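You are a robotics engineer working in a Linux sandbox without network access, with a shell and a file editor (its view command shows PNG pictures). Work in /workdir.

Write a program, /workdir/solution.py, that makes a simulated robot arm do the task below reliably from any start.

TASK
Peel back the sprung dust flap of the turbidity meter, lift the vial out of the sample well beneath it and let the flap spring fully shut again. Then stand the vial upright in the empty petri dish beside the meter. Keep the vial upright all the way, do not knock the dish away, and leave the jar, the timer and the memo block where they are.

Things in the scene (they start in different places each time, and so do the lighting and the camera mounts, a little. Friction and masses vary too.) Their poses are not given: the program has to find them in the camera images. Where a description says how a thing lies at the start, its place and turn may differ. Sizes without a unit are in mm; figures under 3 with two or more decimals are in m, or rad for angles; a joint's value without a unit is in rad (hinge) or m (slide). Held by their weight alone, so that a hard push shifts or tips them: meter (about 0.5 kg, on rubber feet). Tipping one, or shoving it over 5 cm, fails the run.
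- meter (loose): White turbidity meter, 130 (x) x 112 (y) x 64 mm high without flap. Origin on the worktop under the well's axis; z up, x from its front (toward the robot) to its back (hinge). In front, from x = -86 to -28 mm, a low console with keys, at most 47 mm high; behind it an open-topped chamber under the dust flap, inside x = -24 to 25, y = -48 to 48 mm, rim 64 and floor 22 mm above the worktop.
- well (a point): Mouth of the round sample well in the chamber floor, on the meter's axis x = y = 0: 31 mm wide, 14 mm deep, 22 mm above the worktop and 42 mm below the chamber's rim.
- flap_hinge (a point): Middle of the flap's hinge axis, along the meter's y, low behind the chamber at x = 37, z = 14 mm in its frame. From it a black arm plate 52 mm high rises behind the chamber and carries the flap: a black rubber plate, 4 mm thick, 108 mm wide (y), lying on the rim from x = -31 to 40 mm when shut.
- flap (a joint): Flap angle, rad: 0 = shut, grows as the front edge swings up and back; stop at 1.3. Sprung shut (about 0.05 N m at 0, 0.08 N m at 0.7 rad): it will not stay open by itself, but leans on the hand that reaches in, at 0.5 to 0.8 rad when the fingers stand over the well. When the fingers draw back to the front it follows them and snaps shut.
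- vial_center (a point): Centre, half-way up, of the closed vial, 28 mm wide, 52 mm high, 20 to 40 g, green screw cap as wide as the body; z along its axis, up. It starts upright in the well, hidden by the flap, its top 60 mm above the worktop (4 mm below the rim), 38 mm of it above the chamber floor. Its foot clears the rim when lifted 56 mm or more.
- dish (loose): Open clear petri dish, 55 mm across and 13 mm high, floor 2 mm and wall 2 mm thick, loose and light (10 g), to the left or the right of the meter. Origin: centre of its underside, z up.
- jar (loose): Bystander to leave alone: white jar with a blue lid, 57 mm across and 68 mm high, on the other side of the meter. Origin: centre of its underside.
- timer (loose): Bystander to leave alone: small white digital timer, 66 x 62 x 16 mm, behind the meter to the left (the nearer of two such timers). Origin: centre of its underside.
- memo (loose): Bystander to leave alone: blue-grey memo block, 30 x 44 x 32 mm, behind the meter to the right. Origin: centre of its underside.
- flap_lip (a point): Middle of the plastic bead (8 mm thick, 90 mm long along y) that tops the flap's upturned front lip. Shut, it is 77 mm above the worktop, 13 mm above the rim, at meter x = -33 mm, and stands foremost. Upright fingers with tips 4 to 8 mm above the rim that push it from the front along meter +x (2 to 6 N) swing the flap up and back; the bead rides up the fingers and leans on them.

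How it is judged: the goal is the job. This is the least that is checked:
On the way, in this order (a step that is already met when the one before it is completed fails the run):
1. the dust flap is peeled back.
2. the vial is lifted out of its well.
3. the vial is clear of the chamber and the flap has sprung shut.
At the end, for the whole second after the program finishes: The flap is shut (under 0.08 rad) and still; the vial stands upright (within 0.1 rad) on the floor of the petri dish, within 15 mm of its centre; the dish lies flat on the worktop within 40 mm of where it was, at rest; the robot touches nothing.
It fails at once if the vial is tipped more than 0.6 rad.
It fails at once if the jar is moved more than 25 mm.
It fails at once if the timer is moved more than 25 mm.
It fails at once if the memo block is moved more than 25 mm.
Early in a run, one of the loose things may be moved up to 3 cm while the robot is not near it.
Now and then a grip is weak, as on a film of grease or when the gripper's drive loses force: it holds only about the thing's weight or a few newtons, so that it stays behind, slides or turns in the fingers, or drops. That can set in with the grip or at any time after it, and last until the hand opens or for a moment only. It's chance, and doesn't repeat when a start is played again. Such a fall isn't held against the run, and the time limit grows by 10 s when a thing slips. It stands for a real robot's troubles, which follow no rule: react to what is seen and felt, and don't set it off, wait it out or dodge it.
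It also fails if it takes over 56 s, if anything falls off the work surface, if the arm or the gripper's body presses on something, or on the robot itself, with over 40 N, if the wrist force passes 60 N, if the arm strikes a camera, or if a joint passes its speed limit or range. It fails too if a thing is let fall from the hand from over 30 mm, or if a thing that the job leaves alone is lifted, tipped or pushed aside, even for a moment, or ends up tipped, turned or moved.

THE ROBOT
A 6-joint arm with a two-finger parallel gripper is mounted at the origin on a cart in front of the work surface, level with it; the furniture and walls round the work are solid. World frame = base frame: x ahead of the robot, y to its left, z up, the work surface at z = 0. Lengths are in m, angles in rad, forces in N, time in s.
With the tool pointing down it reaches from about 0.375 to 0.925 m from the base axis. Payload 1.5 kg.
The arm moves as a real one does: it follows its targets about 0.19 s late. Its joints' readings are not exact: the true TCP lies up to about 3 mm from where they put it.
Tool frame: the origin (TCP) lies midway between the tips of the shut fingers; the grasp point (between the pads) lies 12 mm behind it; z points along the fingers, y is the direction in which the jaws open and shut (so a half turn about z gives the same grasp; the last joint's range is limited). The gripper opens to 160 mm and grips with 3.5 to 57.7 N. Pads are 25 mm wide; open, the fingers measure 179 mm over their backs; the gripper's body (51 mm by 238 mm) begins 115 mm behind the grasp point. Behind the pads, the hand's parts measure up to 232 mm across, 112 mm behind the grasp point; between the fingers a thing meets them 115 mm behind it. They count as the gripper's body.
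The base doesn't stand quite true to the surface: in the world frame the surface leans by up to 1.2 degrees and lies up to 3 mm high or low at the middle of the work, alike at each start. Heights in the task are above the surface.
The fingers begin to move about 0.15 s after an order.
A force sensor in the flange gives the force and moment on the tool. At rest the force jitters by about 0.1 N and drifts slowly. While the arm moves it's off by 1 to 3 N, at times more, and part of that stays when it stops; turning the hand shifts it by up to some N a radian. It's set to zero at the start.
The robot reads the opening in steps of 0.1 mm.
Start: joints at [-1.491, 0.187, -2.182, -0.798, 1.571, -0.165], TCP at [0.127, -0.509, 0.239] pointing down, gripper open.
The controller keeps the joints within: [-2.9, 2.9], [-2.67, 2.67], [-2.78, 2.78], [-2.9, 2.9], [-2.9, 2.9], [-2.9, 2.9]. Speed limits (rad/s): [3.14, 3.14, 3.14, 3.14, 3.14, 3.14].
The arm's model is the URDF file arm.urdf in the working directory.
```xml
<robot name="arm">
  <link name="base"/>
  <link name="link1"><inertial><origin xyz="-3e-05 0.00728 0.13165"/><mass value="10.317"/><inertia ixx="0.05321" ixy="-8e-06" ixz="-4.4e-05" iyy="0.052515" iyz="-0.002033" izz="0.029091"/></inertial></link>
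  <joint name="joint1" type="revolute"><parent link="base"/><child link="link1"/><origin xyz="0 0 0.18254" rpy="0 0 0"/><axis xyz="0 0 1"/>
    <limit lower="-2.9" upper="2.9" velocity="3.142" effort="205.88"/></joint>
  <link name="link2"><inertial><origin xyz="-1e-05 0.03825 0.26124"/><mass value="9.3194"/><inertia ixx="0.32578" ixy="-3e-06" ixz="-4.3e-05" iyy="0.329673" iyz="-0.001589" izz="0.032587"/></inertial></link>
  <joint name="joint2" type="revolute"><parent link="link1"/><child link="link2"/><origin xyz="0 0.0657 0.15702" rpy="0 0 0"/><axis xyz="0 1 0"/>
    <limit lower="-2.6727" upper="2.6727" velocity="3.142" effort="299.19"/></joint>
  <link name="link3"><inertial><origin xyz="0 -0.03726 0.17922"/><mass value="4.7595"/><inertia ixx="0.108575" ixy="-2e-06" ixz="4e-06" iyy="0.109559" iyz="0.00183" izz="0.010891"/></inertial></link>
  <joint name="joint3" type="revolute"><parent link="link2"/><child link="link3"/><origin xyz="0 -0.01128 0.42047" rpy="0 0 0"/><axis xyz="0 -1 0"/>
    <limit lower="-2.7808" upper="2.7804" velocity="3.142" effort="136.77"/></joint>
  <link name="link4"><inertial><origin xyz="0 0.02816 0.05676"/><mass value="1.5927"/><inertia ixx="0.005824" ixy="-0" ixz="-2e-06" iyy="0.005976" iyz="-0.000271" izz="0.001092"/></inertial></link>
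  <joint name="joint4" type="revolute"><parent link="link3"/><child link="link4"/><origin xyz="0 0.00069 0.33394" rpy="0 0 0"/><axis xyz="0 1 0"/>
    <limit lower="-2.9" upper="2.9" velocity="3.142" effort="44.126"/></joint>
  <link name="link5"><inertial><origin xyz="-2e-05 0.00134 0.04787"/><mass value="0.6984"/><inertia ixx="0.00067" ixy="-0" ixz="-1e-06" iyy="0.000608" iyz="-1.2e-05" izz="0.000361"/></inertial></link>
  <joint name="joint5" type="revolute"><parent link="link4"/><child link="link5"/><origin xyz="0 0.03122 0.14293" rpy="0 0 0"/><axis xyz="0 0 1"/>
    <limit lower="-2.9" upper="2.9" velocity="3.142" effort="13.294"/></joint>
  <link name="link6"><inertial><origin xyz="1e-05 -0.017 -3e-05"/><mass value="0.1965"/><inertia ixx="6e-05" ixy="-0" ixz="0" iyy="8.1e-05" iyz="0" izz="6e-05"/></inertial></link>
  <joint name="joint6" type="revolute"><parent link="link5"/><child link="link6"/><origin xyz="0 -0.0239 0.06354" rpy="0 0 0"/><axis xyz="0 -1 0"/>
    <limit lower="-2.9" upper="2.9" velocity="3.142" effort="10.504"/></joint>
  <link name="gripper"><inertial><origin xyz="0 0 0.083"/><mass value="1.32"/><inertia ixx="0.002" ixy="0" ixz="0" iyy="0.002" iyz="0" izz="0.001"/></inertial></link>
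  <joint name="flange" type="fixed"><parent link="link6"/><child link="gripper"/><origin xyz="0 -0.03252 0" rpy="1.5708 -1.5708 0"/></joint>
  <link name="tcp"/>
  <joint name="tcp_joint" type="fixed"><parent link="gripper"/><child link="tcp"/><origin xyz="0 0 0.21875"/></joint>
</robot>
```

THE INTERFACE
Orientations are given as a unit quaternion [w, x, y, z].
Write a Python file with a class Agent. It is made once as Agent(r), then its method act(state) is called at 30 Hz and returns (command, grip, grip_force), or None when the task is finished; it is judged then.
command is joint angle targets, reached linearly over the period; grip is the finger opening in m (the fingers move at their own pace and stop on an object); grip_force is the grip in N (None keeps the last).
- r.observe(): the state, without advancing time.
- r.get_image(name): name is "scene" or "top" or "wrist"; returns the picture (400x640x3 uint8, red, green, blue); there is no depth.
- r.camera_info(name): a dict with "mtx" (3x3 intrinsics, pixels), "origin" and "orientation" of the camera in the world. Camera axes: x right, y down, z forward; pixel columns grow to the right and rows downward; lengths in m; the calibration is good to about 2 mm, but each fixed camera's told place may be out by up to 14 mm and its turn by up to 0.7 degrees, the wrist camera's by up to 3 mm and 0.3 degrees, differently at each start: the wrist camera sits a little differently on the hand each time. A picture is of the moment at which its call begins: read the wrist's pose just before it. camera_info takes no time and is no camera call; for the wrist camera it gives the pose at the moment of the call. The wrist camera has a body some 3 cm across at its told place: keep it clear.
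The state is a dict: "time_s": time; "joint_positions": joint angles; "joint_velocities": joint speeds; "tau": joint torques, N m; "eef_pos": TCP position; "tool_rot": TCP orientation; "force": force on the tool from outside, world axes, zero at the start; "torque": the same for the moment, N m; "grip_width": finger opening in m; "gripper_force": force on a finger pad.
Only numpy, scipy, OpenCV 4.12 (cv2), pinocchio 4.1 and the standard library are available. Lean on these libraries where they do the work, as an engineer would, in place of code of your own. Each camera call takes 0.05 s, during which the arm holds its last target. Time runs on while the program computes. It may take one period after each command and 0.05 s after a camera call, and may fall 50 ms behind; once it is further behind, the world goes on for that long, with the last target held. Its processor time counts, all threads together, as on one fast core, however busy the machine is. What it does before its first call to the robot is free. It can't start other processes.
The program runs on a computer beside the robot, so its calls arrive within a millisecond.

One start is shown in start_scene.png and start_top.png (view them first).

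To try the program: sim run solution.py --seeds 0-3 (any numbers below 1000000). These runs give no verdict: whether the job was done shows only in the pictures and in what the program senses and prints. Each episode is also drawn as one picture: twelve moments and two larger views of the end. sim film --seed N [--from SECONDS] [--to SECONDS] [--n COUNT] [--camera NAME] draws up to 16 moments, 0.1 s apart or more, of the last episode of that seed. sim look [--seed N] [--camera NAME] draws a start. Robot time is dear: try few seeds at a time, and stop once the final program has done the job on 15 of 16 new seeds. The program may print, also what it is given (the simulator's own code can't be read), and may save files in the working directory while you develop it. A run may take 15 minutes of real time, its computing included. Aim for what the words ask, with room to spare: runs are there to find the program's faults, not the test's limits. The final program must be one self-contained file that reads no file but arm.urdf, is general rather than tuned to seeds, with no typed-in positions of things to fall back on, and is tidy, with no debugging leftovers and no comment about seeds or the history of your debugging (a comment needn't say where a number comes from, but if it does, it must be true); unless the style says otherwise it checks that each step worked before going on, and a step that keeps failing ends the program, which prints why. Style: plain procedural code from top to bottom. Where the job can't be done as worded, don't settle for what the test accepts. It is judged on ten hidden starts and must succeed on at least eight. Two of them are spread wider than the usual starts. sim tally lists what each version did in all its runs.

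View /workdir/start_scene.png

View /workdir/start_top.png

```bash
cd /workdir; ls -la; sim --help; cat arm.urdf | head -80; nproc
```

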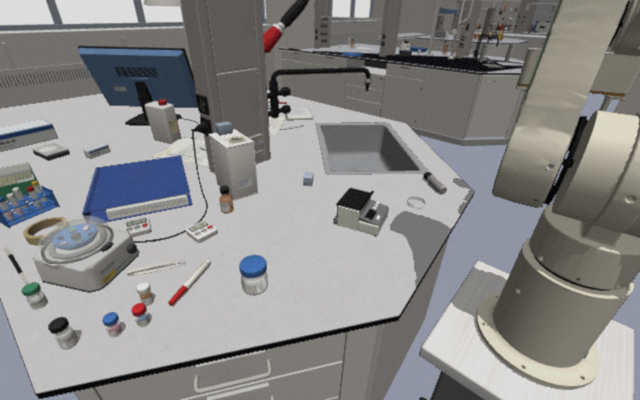

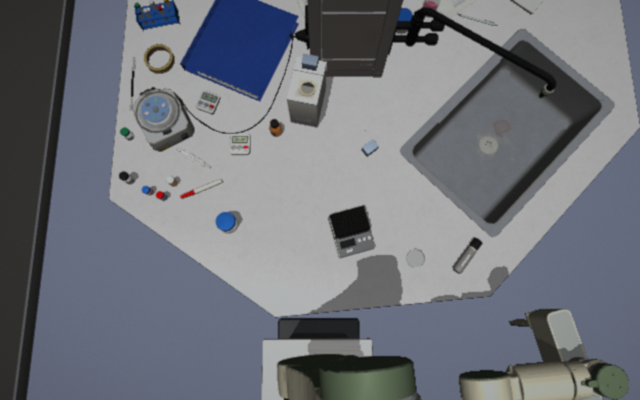

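```text
total 708
drwxr-xr-x  3 agent agent   4096 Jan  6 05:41 .
drwxr-xr-x 23 root  root    4096 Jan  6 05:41 ..
-rw-r--r--  1 agent agent   3054 Jan  1  1970 arm.urdf
drwxr-xr-x  2 agent agent   4096 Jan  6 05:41 pics
-rw-r--r--  1 agent agent 411125 Jan  1  1970 start_scene.png
-rw-r--r--  1 agent agent 291940 Jan  1  1970 start_top.png
usage: sim [-h] {run,look,film,tally} ...

positional arguments:
  {run,look,film,tally}

options:
  -h, --help            show this help message and exit
<robot name="arm">
  <link name="base"/>
  <link name="link1"><inertial><origin xyz="-3e-05 0.00728 0.13165"/><mass value="10.317"/><inertia ixx="0.05321" ixy="-8e-06" ixz="-4.4e-05" iyy="0.052515" iyz="-0.002033" izz="0.029091"/></inertial></link>
  <joint name="joint1" type="revolute"><parent link="base"/><child link="link1"/><origin xyz="0 0 0.18254" rpy="0 0 0"/><axis xyz="0 0 1"/>
    <limit lower="-2.9" upper="2.9" velocity="3.142" effort="205.88"/></joint>
  <link name="link2"><inertial><origin xyz="-1e-05 0.03825 0.26124"/><mass value="9.3194"/><inertia ixx="0.32578" ixy="-3e-06" ixz="-4.3e-05" iyy="0.329673" iyz="-0.001589" izz="0.032587"/></inertial></link>
  <joint name="joint2" type="revolute"><parent link="link1"/><child link="link2"/><origin xyz="0 0.0657 0.15702" rpy="0 0 0"/><axis xyz="0 1 0"/>
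    <limit lower="-2.6727" upper="2.6727" velocity="3.142" effort="299.19"/></joint>
  <link name="link3"><inertial><origin xyz="0 -0.03726 0.17922"/><mass value="4.7595"/><inertia ixx="0.108575" ixy="-2e-06" ixz="4e-06" iyy="0.109559" iyz="0.00183" izz="0.010891"/></inertial></link>
  <joint name="joint3" type="revolute"><parent link="link2"/><child link="link3"/><origin xyz="0 -0.01128 0.42047" rpy="0 0 0"/><axis xyz="0 -1 0"/>
    <limit lower="-2.7808" upper="2.7804" velocity="3.142" effort="136.77"/></joint>
  <link name="link4"><inertial><origin xyz="0 0.02816 0.05676"/><mass value="1.5927"/><inertia ixx="0.005824" ixy="-0" ixz="-2e-06" iyy="0.005976" iyz="-0.000271" izz="0.001092"/></inertial></link>
  <joint name="joint4" type="revolute"><parent link="link3"/><child link="link4"/><origin xyz="0 0.00069 0.33394" rpy="0 0 0"/><axis xyz="0 1 0"/>
    <limit lower="-2.9" upper="2.9" velocity="3.142" effort="44.126"/></joint>
  <link name="link5"><inertial><origin xyz="-2e-05 0.00134 0.04787"/><mass value="0.6984"/><inertia ixx="0.00067" ixy="-0" ixz="-1e-06" iyy="0.000608" iyz="-1.2e-05" izz="0.000361"/></inertial></link>
  <joint name="joint5" type="revolute"><parent link="link4"/><child link="link5"/><origin xyz="0 0.03122 0.14293" rpy="0 0 0"/><axis xyz="0 0 1"/>
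    <limit lower="-2.9" upper="2.9" velocity="3.142" effort="13.294"/></joint>
  <link name="link6"><inertial><origin xyz="1e-05 -0.017 -3e-05"/><mass value="0.1965"/><inertia ixx="6e-05" ixy="-0" ixz="0" iyy="8.1e-05" iyz="0" izz="6e-05"/></inertial></link>
  <joint name="joint6" type="revolute"><parent link="link5"/><child link="link6"/><origin xyz="0 -0.0239 0.06354" rpy="0 0 0"/><axis xyz="0 -1 0"/>
    <limit lower="-2.9" upper="2.9" velocity="3.142" effort="10.504"/></joint>
  <link name="gripper"><inertial><origin xyz="0 0 0.083"/><mass value="1.32"/><inertia ixx="0.002" ixy="0" ixz="0" iyy="0.002" iyz="0" izz="0.001"/></inertial></link>
  <joint name="flange" type="fixed"><parent link="link6"/><child link="gripper"/><origin xyz="0 -0.03252 0" rpy="1.5708 -1.5708 0"/></joint>
  <link name="tcp"/>
  <joint name="tcp_joint" type="fixed"><parent link="gripper"/><child link="tcp"/><origin xyz="0 0 0.21875"/></joint>
</robot>4
```

```bash
cd /workdir; for c in run look film tally; do sim $c --help; done; ls pics; for s in 1 2 3 4 5 6; do sim look --seed $s --camera top; done; ls pics
```

```text
usage: sim run [-h] [--seeds SEEDS] [--film] program

positional arguments:
  program

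options:
  -h, --help     show this help message and exit
  --seeds SEEDS
  --film
usage: sim look [-h] [--seed SEED] [--camera CAMERA]

options:
  -h, --help       show this help message and exit
  --seed SEED
  --camera CAMERA
usage: sim film [-h] [--seed SEED] [--from START] [--to STOP] [--n N]
                [--camera CAMERA]

options:
  -h, --help       show this help message and exit
  --seed SEED
  --from START
  --to STOP
  --n N
  --camera CAMERA
usage: sim tally [-h] [program]

positional arguments:
  program

options:
  -h, --help  show this help message and exit
picture: /workdir/pics/look_1.png
picture: /workdir/pics/look_2.png
picture: /workdir/pics/look_3.png
picture: /workdir/pics/look_4.png
picture: /workdir/pics/look_5.png
picture: /workdir/pics/look_6.png
look_1.png
look_2.png
look_3.png
look_4.png
look_5.png
look_6.png
```

```bash
cd /workdir; for s in 7 8 9 10 11 12; do sim look --seed $s --camera top >/dev/null; done; python3 -c "
import cv2,numpy as np
ims=[cv2.imread(f'pics/look_{s}.png') for s in range(1,13)]
print(ims[0].shape)
ims=[cv2.resize(i,(640,400)) for i in ims]
cv2.imwrite('m.png',np.vstack([np.hstack(ims[i:i+3]) for i in range(0,12,3)]))"
```

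View /workdir/m.png

```text
(400, 640, 3)
```

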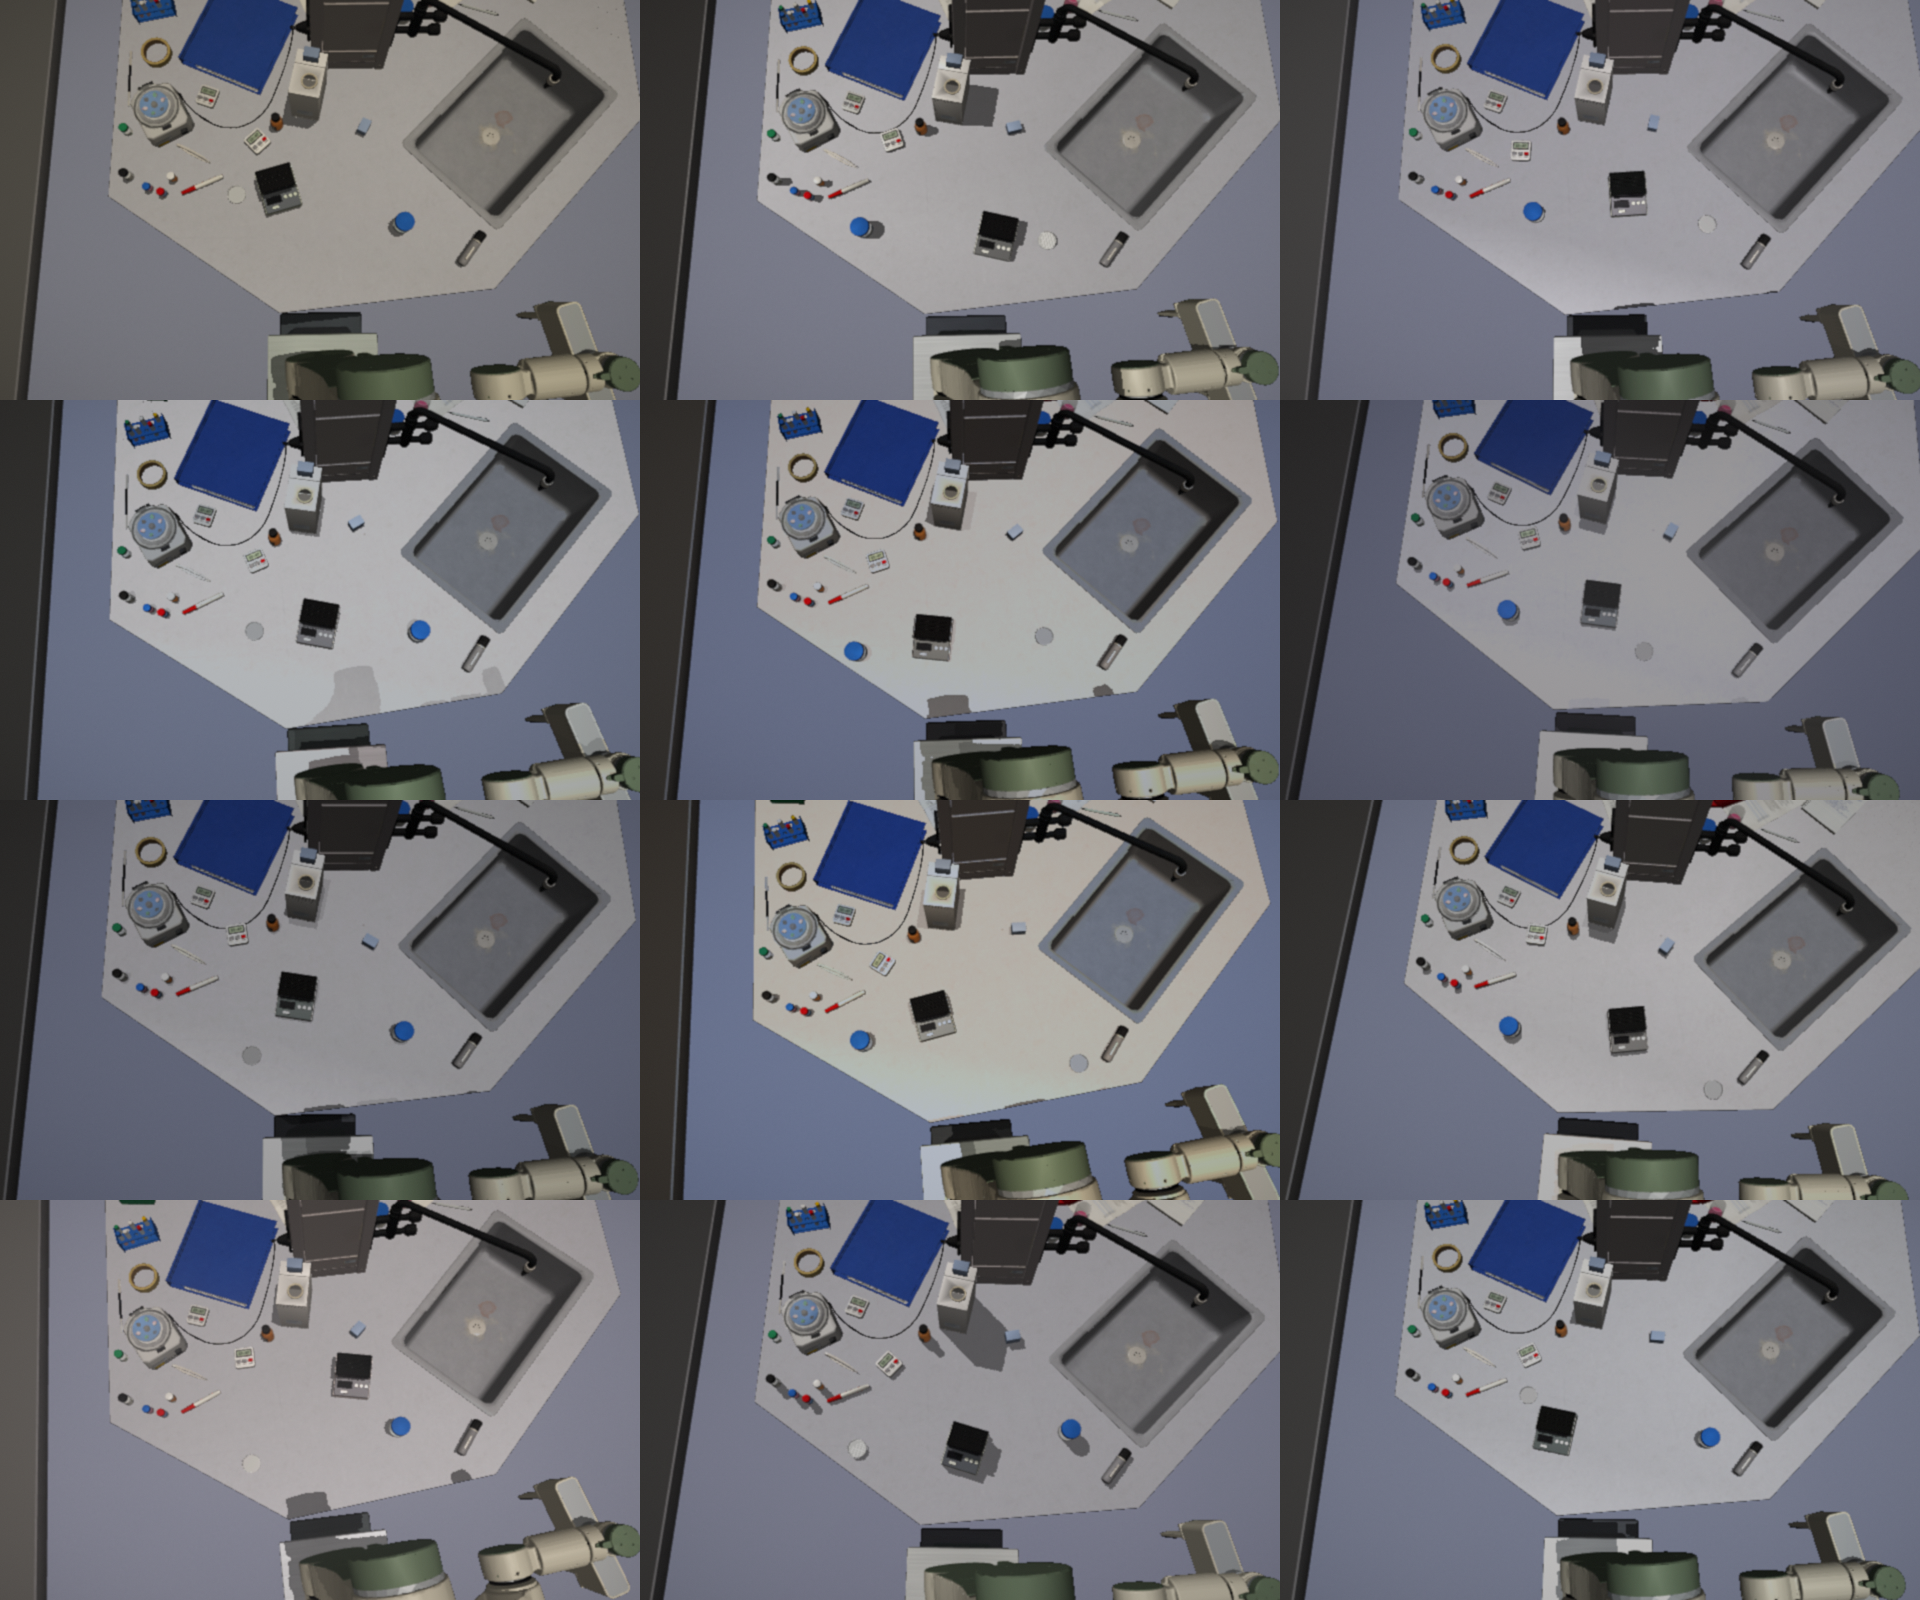

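```bash
cd /workdir; mkdir -p d; cat > probe0.py <<'E'
import numpy as np, cv2, pickle
np.set_printoptions(precision=4,suppress=True)
class Agent:
    def __init__(s,r):
        s.r=r
        st=r.observe(); print(st)
        for n in ['scene','top','wrist']:
            print(n,r.camera_info(n))
        cv2.imwrite('d/w0.png',r.get_image('wrist')[:,:,::-1])
    def act(s,st): return None
E
sim run probe0.py --seeds 1
```

```text
seed 1: ran (1.35 s)
  peaks (forces smoothed over 0.04 s; joint_speed as a share of its limit): {'wrist_N': 0.42, 'joint_speed': 0.0}
  printed:
    {'time_s': 0.0, 'joint_positions': array([-1.4912,  0.1924, -2.1894, -0.7919,  1.5709, -0.1652]), 'joint_velocities': array([-0.0006, -0.0003,  0.0001, -0.0013,  0.0018,  0.0011]), 'tau': array([ -0.1753, -31.8672,  19.398 ,  -5.0966,   0.0262,   0.0377]), 'eef_pos': array([ 0.1268, -0.5031,  0.2311]), 'tool_rot': array([-0.0071,  0.7881, -0.6155, -0.0065]), 'force': array([0., 0., 0.]), 'torque': array([0.009 , 0.006 , 0.0034]), 'gripper_force': 0.0, 'grip_width': 0.160016}
    scene {'mtx': array([[316.7048,   0.    , 314.4807],
           [  0.    , 316.7048, 198.4755],
           [  0.    ,   0.    ,   1.    ]]), 'origin': array([0.0903, 0.5784, 0.4902]), 'orientation': array([ 0.1795, -0.3032,  0.8116, -0.466 ])}
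    top {'mtx': array([[449.7992,   0.    , 320.2495],
           [  0.    , 449.7992, 197.2874],
           [  0.    ,   0.    ,   1.    ]]), 'origin': array([0.2794, 0.0247, 1.3488]), 'orientation': array([ 0.0662, -0.6973,  0.7102, -0.0701])}
    wrist {'mtx': array([[372.277 ,   0.    , 316.1888],
           [  0.    , 372.277 , 206.2872],
           [  0.    ,   0.    ,   1.    ]]), 'origin': array([ 0.1314, -0.5887,  0.4278]), 'orientation': array([-0.0149, -0.1211,  0.9831,  0.1364])}
1 run
```

View /workdir/d/w0.png

```bash
cd /workdir; ls pics; python3 -c "
import numpy as np
from scipy.spatial.transform import Rotation as R
np.set_printoptions(precision=4,suppress=True)
T=R.from_quat([-0.0071,  0.7881, -0.6155, -0.0065],scalar_first=True).as_matrix()
C=R.from_quat([-0.0149, -0.1211,  0.9831,  0.1364],scalar_first=True).as_matrix()
print(T);print(T.T@C);print(T.T@(np.array([ 0.1314, -0.5887,  0.4278])-[ 0.1268, -0.5031,  0.2311]))"
```

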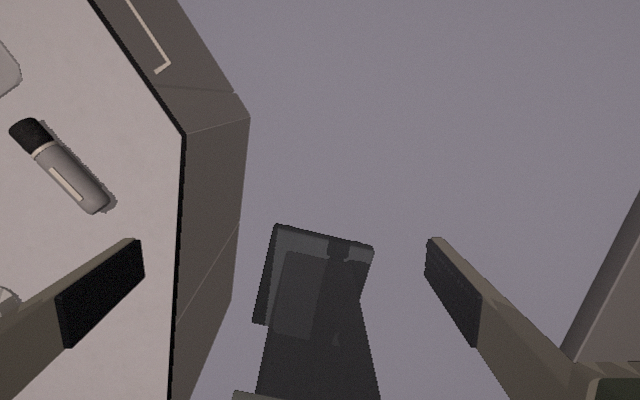

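```text
look_1.png
look_10.png
look_11.png
look_12.png
look_2.png
look_3.png
look_4.png
look_5.png
look_6.png
look_7.png
look_8.png
look_9.png
[[ 0.2423 -0.9702 -0.0015]
 [-0.97   -0.2422  0.0192]
 [-0.019  -0.0032 -0.9998]]
[[-0.0001 -0.9673 -0.2535]
 [ 1.      0.0001 -0.0005]
 [ 0.0006 -0.2535  0.9673]]
[ 0.0804  0.0156 -0.1983]
```

```bash
cd /workdir; cat > probe1.py <<'E'
import numpy as np, cv2, pickle, time, os
import pinocchio as pin
from scipy.spatial.transform import Rotation as Rot
np.set_printoptions(precision=4,suppress=True,linewidth=200)
M=pin.buildModelFromUrdf('arm.urdf'); D=M.createData(); F=M.getFrameId('tcp')
def down(yaw):
    c,s=np.cos(yaw),np.sin(yaw); return np.array([[c,s,0],[s,-c,0],[0,0,-1.]])
def ik(p,R,q):
    q=q.copy(); T=pin.SE3(R,np.array(p,float))
    for _ in range(50):
        pin.framesForwardKinematics(M,D,q)
        e=pin.log6(D.oMf[F].actInv(T)).vector
        if np.linalg.norm(e)<1e-6: break
        J=pin.computeFrameJacobian(M,D,q,F)
        d=np.linalg.solve(J.T@J+1e-6*np.eye(6),J.T@e); q+=d*min(1,0.3/abs(d).max())
    return q
def shot(r,n):
    c=r.camera_info(n); st=r.observe(); im=r.get_image(n)
    return dict(K=c['mtx'],o=c['origin'],R=Rot.from_quat(c['orientation'],scalar_first=True).as_matrix(),im=im,st=st)
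def bird(s,z,x0,x1,y0,y1,res):
    X,Y=np.meshgrid(np.arange(x0,x1,res),np.arange(y0,y1,res),indexing='ij')
    P=(np.stack([X,Y,X*0+z],-1)-s['o'])@s['R']@s['K'].T
    return cv2.remap(s['im'],(P[...,0]/P[...,2]).astype('f4'),(P[...,1]/P[...,2]).astype('f4'),cv2.INTER_LINEAR)
class Agent:
    def __init__(s,r):
        s.r=r; s.g=s.run(); s.log=[]
    def act(s,st):
        s.st=st; c=next(s.g,None)
        if c is not None: s.log.append((st,c))
        return c
    def go(s,p,yaw,T,w=0.16,hold=15):
        q0=s.q; q1=ik(p,down(yaw),q0); n=int(T*30)
        for i in range(1,n+1):
            u=i/n; s.q=q0+(q1-q0)*(10*u**3-15*u**4+6*u**5); yield s.q,w,20
        for i in range(hold): yield s.q,w,20
        print('at',p,s.st['eef_pos']-p,s.st['joint_positions']-s.q,s.st['force'])
    def run(s):
        r=s.r; s.q=s.st['joint_positions'].copy(); out={}
        out['top']=shot(r,'top'); out['scene']=shot(r,'scene')
        b=bird(out['top'],0.068,0.33,0.72,-0.25,0.25,0.002).max(2).astype('f4')
        i,j=np.unravel_index(cv2.blur(b,(45,31)).argmin(),b.shape)
        m=np.array([0.33+i*0.002,-0.25+j*0.002]); print(m)
        yield from s.go([m[0]-0.06,m[1],0.25],0,2.0)
        out['w0']=shot(r,'wrist')
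        yield from s.go([m[0]-0.06,m[1],0.13],0,1.0)
        out['w1']=shot(r,'wrist')
        yield from s.go([m[0]-0.03,m[1]+0.2,0.15],0,1.2,0.05)
        out['w2']=shot(r,'wrist')
        yield from s.go([m[0]-0.03,m[1]-0.2,0.15],0,1.5,0.05)
        out['w3']=shot(r,'wrist'); out['scene2']=shot(r,'scene')
        out['log']=s.log
        k=len([f for f in os.listdir('d') if f.startswith('p1_')])
        pickle.dump(out,open(f'd/p1_{int(m[0]*1000)}_{int(m[1]*1000)}.pk','wb'))
E
sim run probe1.py --seeds 1,6,11; ls d; python3 -c "
import pickle,glob,cv2,numpy as np
rows=[]
for f in sorted(glob.glob('d/p1_*')):
    o=pickle.load(open(f,'rb')); rows.append(np.vstack([o[k]['im'][:,:,::-1] for k in ['w0','w1','w2','w3']]))
cv2.imwrite('m.png',np.hstack(rows))"
```

View /workdir/m.png

```text
seed 1: ran (9.35 s)
  peaks (forces smoothed over 0.04 s; joint_speed as a share of its limit): {'wrist_N': 2.01, 'joint_speed': 0.47}
  printed:
    [0.584 0.146]
    at [np.float64(0.524), np.float64(0.14600000000000002), 0.25] [-0.     -0.0007 -0.0002] [-0.0013  0.0002 -0.0002  0.0003 -0.     -0.    ] [ 1.4657  5.8104 -0.738 ]
    at [np.float64(0.524), np.float64(0.14600000000000002), 0.13] [0.0005 0.     0.0007] [-0.     -0.0009  0.0006  0.0002 -0.     -0.    ] [ 1.6927  6.2085 -0.1851]
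    at [np.float64(0.554), np.float64(0.34600000000000003), 0.15] [ 0.0001 -0.0006 -0.0001] [-0.001  -0.0002 -0.0006 -0.0001  0.     -0.    ] [ 1.3521  5.7802 -0.1916]
    at [np.float64(0.554), np.float64(-0.05399999999999999), 0.15] [ 0.0002  0.0006 -0.    ] [ 0.0012  0.0002  0.0003  0.0001 -0.      0.0001] [ 2.0222  6.2483 -0.0068]
seed 6: ran (9.35 s)
  peaks (forces smoothed over 0.04 s; joint_speed as a share of its limit): {'wrist_N': 1.6, 'joint_speed': 0.38}
  printed:
    [ 0.556 -0.006]
    at [np.float64(0.49600000000000005), np.float64(-0.006000000000000005), 0.25] [-0.0002 -0.0005 -0.0002] [-0.001   0.0001 -0.0002  0.0002  0.      0.    ] [-5.0151 -1.7496 -0.2416]
    at [np.float64(0.49600000000000005), np.float64(-0.006000000000000005), 0.13] [ 0.0005 -0.0001  0.0006] [ 0.     -0.001   0.0006  0.0003  0.      0.    ] [-4.8876 -1.1728 -0.4946]
    at [np.float64(0.526), np.float64(0.194), 0.15] [ 0.     -0.0006 -0.0002] [-0.0011  0.0001 -0.0004 -0.0001 -0.     -0.0001] [-5.1253 -1.5991 -0.5079]
    at [np.float64(0.526), np.float64(-0.20600000000000002), 0.15] [ 0.0002  0.0007 -0.    ] [ 0.0013 -0.0001 -0.0001  0.     -0.      0.0001] [-4.9687 -0.9644  0.2079]
seed 11: ran (9.35 s)
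  peaks (forces smoothed over 0.04 s; joint_speed as a share of its limit): {'wrist_N': 1.62, 'joint_speed': 0.41}
  printed:
    [ 0.436 -0.008]
    at [np.float64(0.376), np.float64(-0.008000000000000007), 0.25] [ 0.     -0.0003  0.0001] [-0.0009 -0.0002  0.0001  0.0001  0.      0.    ] [2.2326 0.4918 0.189 ]
    at [np.float64(0.376), np.float64(-0.008000000000000007), 0.13] [ 0.0007 -0.0001  0.0005] [ 0.0001 -0.001   0.0011  0.0005  0.      0.    ] [2.289  1.2324 0.0512]
    at [np.float64(0.406), np.float64(0.192), 0.15] [-0.     -0.0006 -0.0002] [-0.0012  0.0002 -0.0005 -0.0001 -0.0001 -0.0001] [2.2963 0.5069 0.0246]
    at [np.float64(0.406), np.float64(-0.20800000000000002), 0.15] [0.0002 0.0006 0.    ] [ 0.0013 -0.0001 -0.0001 -0.     -0.      0.0001] [ 2.4118  1.4633 -0.1798]
seed 1 drawn, picture: /workdir/pics/film_4_1.png
seed 6 drawn, picture: /workdir/pics/film_4_6.png
seed 11 drawn, picture: /workdir/pics/film_4_11.png
3 run
p1_436_-8.pk
p1_556_-6.pk
p1_584_146.pk
w0.png
```

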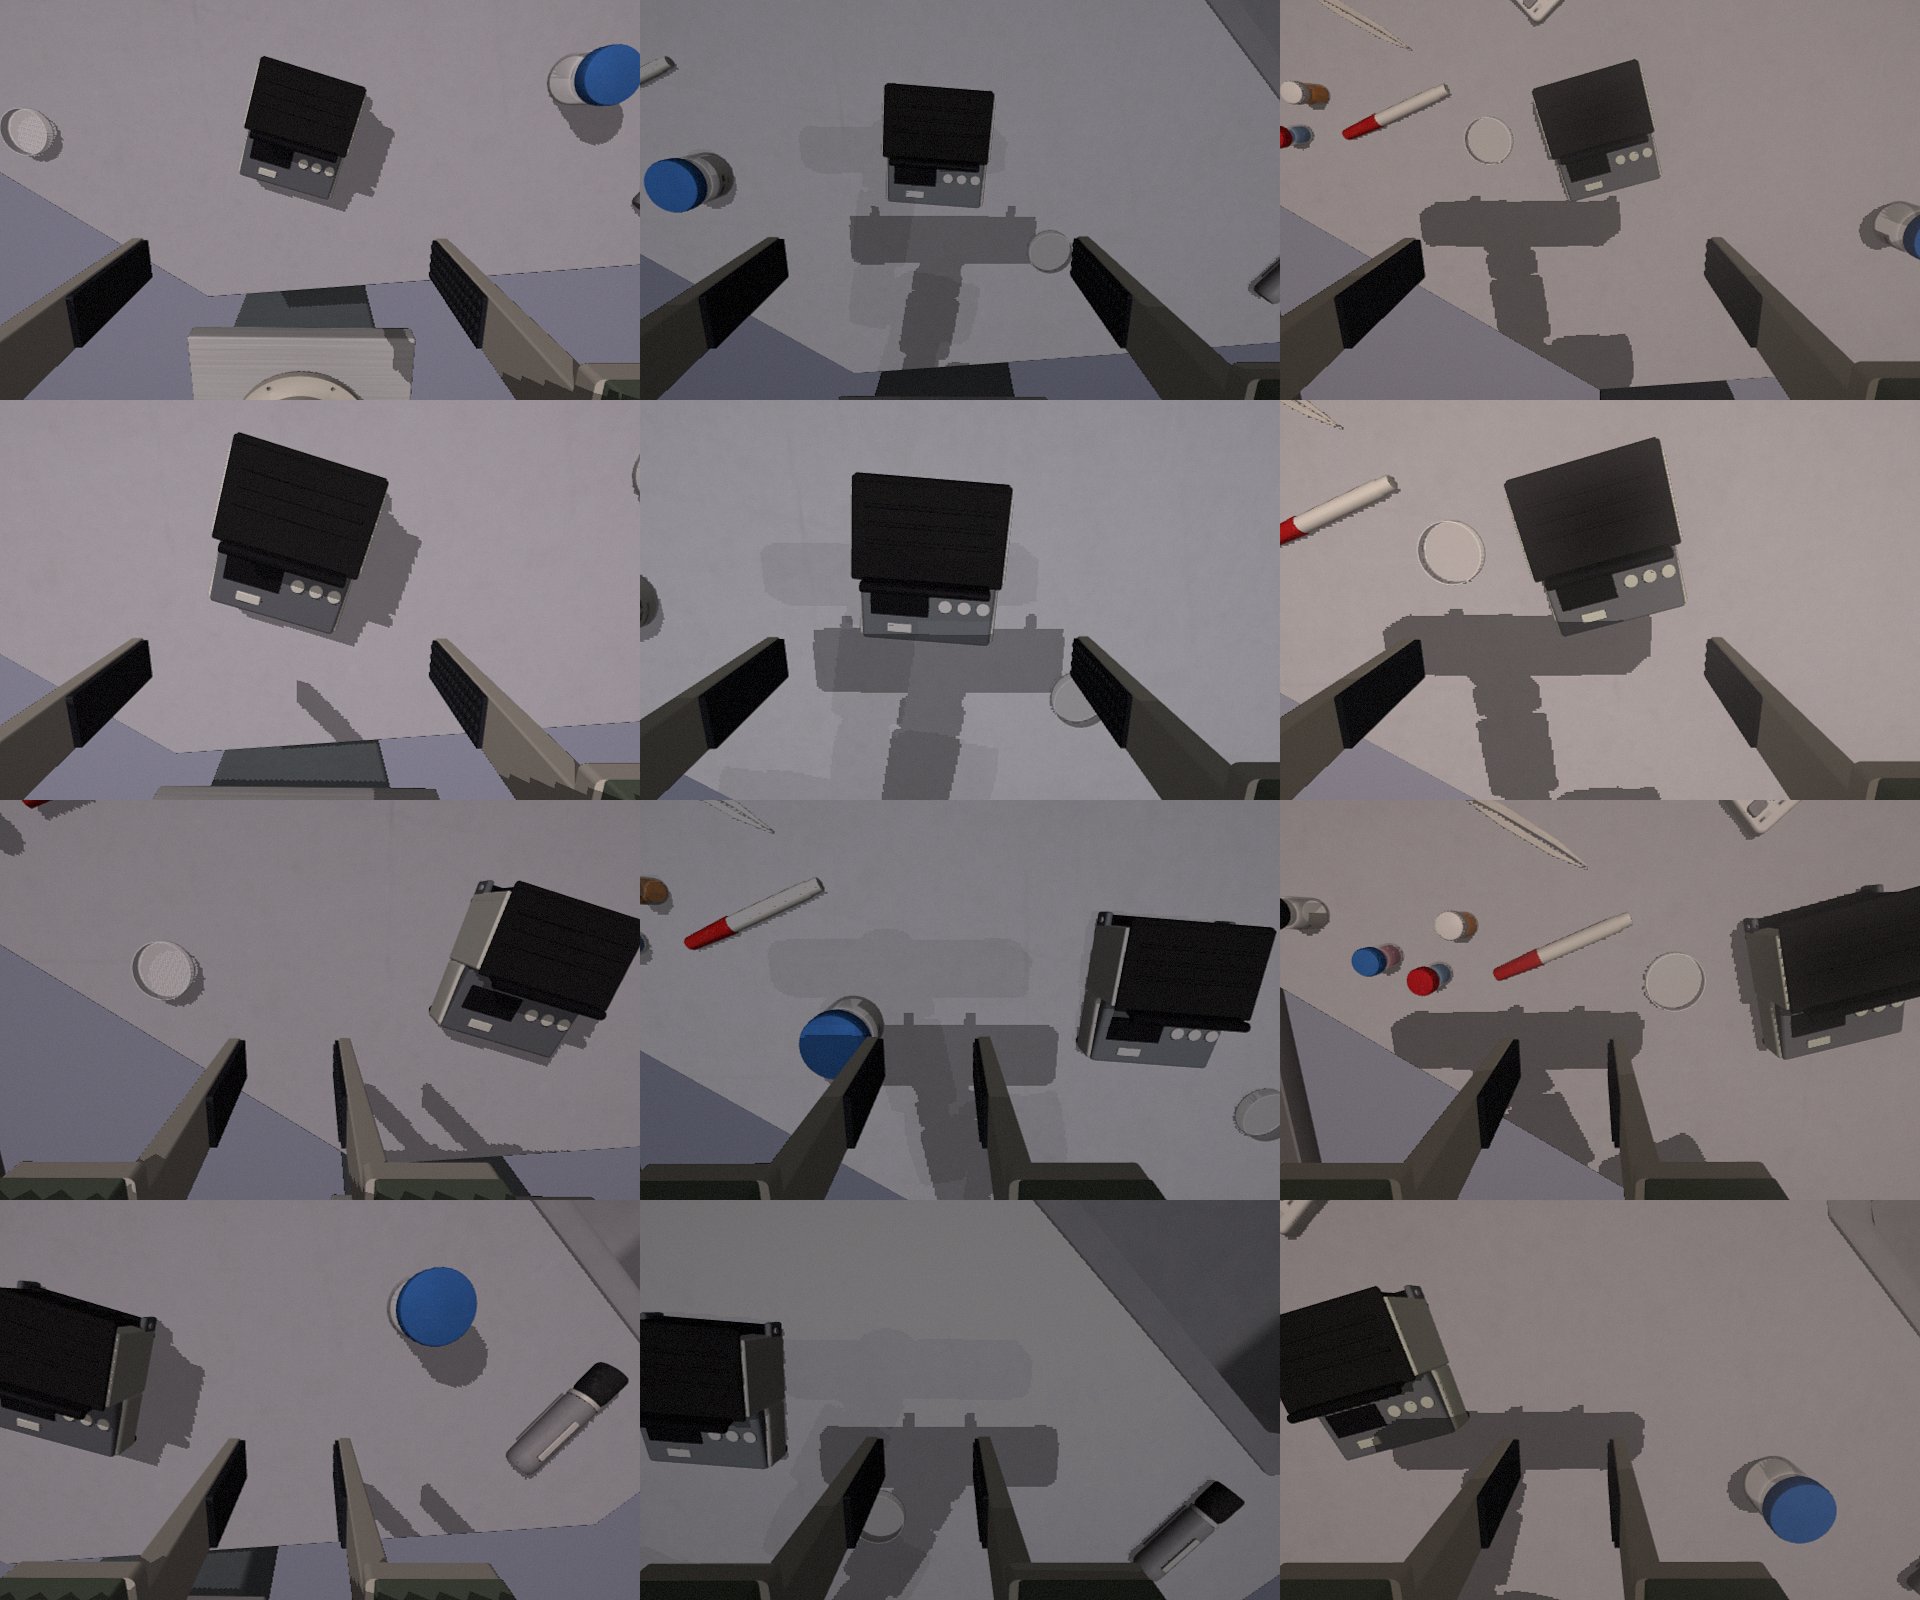

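```bash
cd /workdir; python3 -c "
import pickle,glob,cv2,numpy as np
from probe1 import *
rows=[]
for f in sorted(glob.glob('d/p1_*')):
    o=pickle.load(open(f,'rb')); s=o['w1']; p=s['st']['eef_pos']
    T=Rot.from_quat(s['st']['tool_rot'],scalar_first=True).as_matrix()
    print(T.T@(s['o']-p),Rot.from_matrix(T.T@s['R']).as_euler('zyx',degrees=True),s['K'].ravel())
    for k in ['w0','w2']:
        s2=o[k];T=Rot.from_quat(s2['st']['tool_rot'],scalar_first=True).as_matrix(); print('  ',T.T@(s2['o']-s2['st']['eef_pos']))
    b=bird(s,0.068,p[0]-0.03,p[0]+0.13,p[1]-0.08,p[1]+0.08,0.00025)[::-1,::-1,::-1]
    b=(255*(b/255.)**0.5).astype('u1')
    t=bird(o['top'],0.0,0.2,0.84,-0.5,0.5,0.0015625)[::-1,::-1,::-1]
    rows.append(np.vstack([b[:640,:640],t[:,:640]]))
cv2.imwrite('m.png',np.hstack(rows))"
```

View /workdir/m.png

```text
[ 0.0805  0.0156 -0.1983] [ 90.0103 -14.6873   0.0355] [372.277    0.     316.1888   0.     372.277  206.2872   0.       0.       1.    ]
   [ 0.0805  0.0156 -0.1983]
   [ 0.0805  0.0156 -0.1983]
[ 0.0805  0.0156 -0.1983] [ 90.0103 -14.6866   0.0342] [372.277    0.     316.1888   0.     372.277  206.2872   0.       0.       1.    ]
   [ 0.0805  0.0156 -0.1983]
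   [ 0.0805  0.0156 -0.1983]
[ 0.0805  0.0156 -0.1983] [ 90.0108 -14.6872   0.0347] [372.277    0.     316.1888   0.     372.277  206.2872   0.       0.       1.    ]
   [ 0.0805  0.0156 -0.1983]
   [ 0.0805  0.0156 -0.1983]
```

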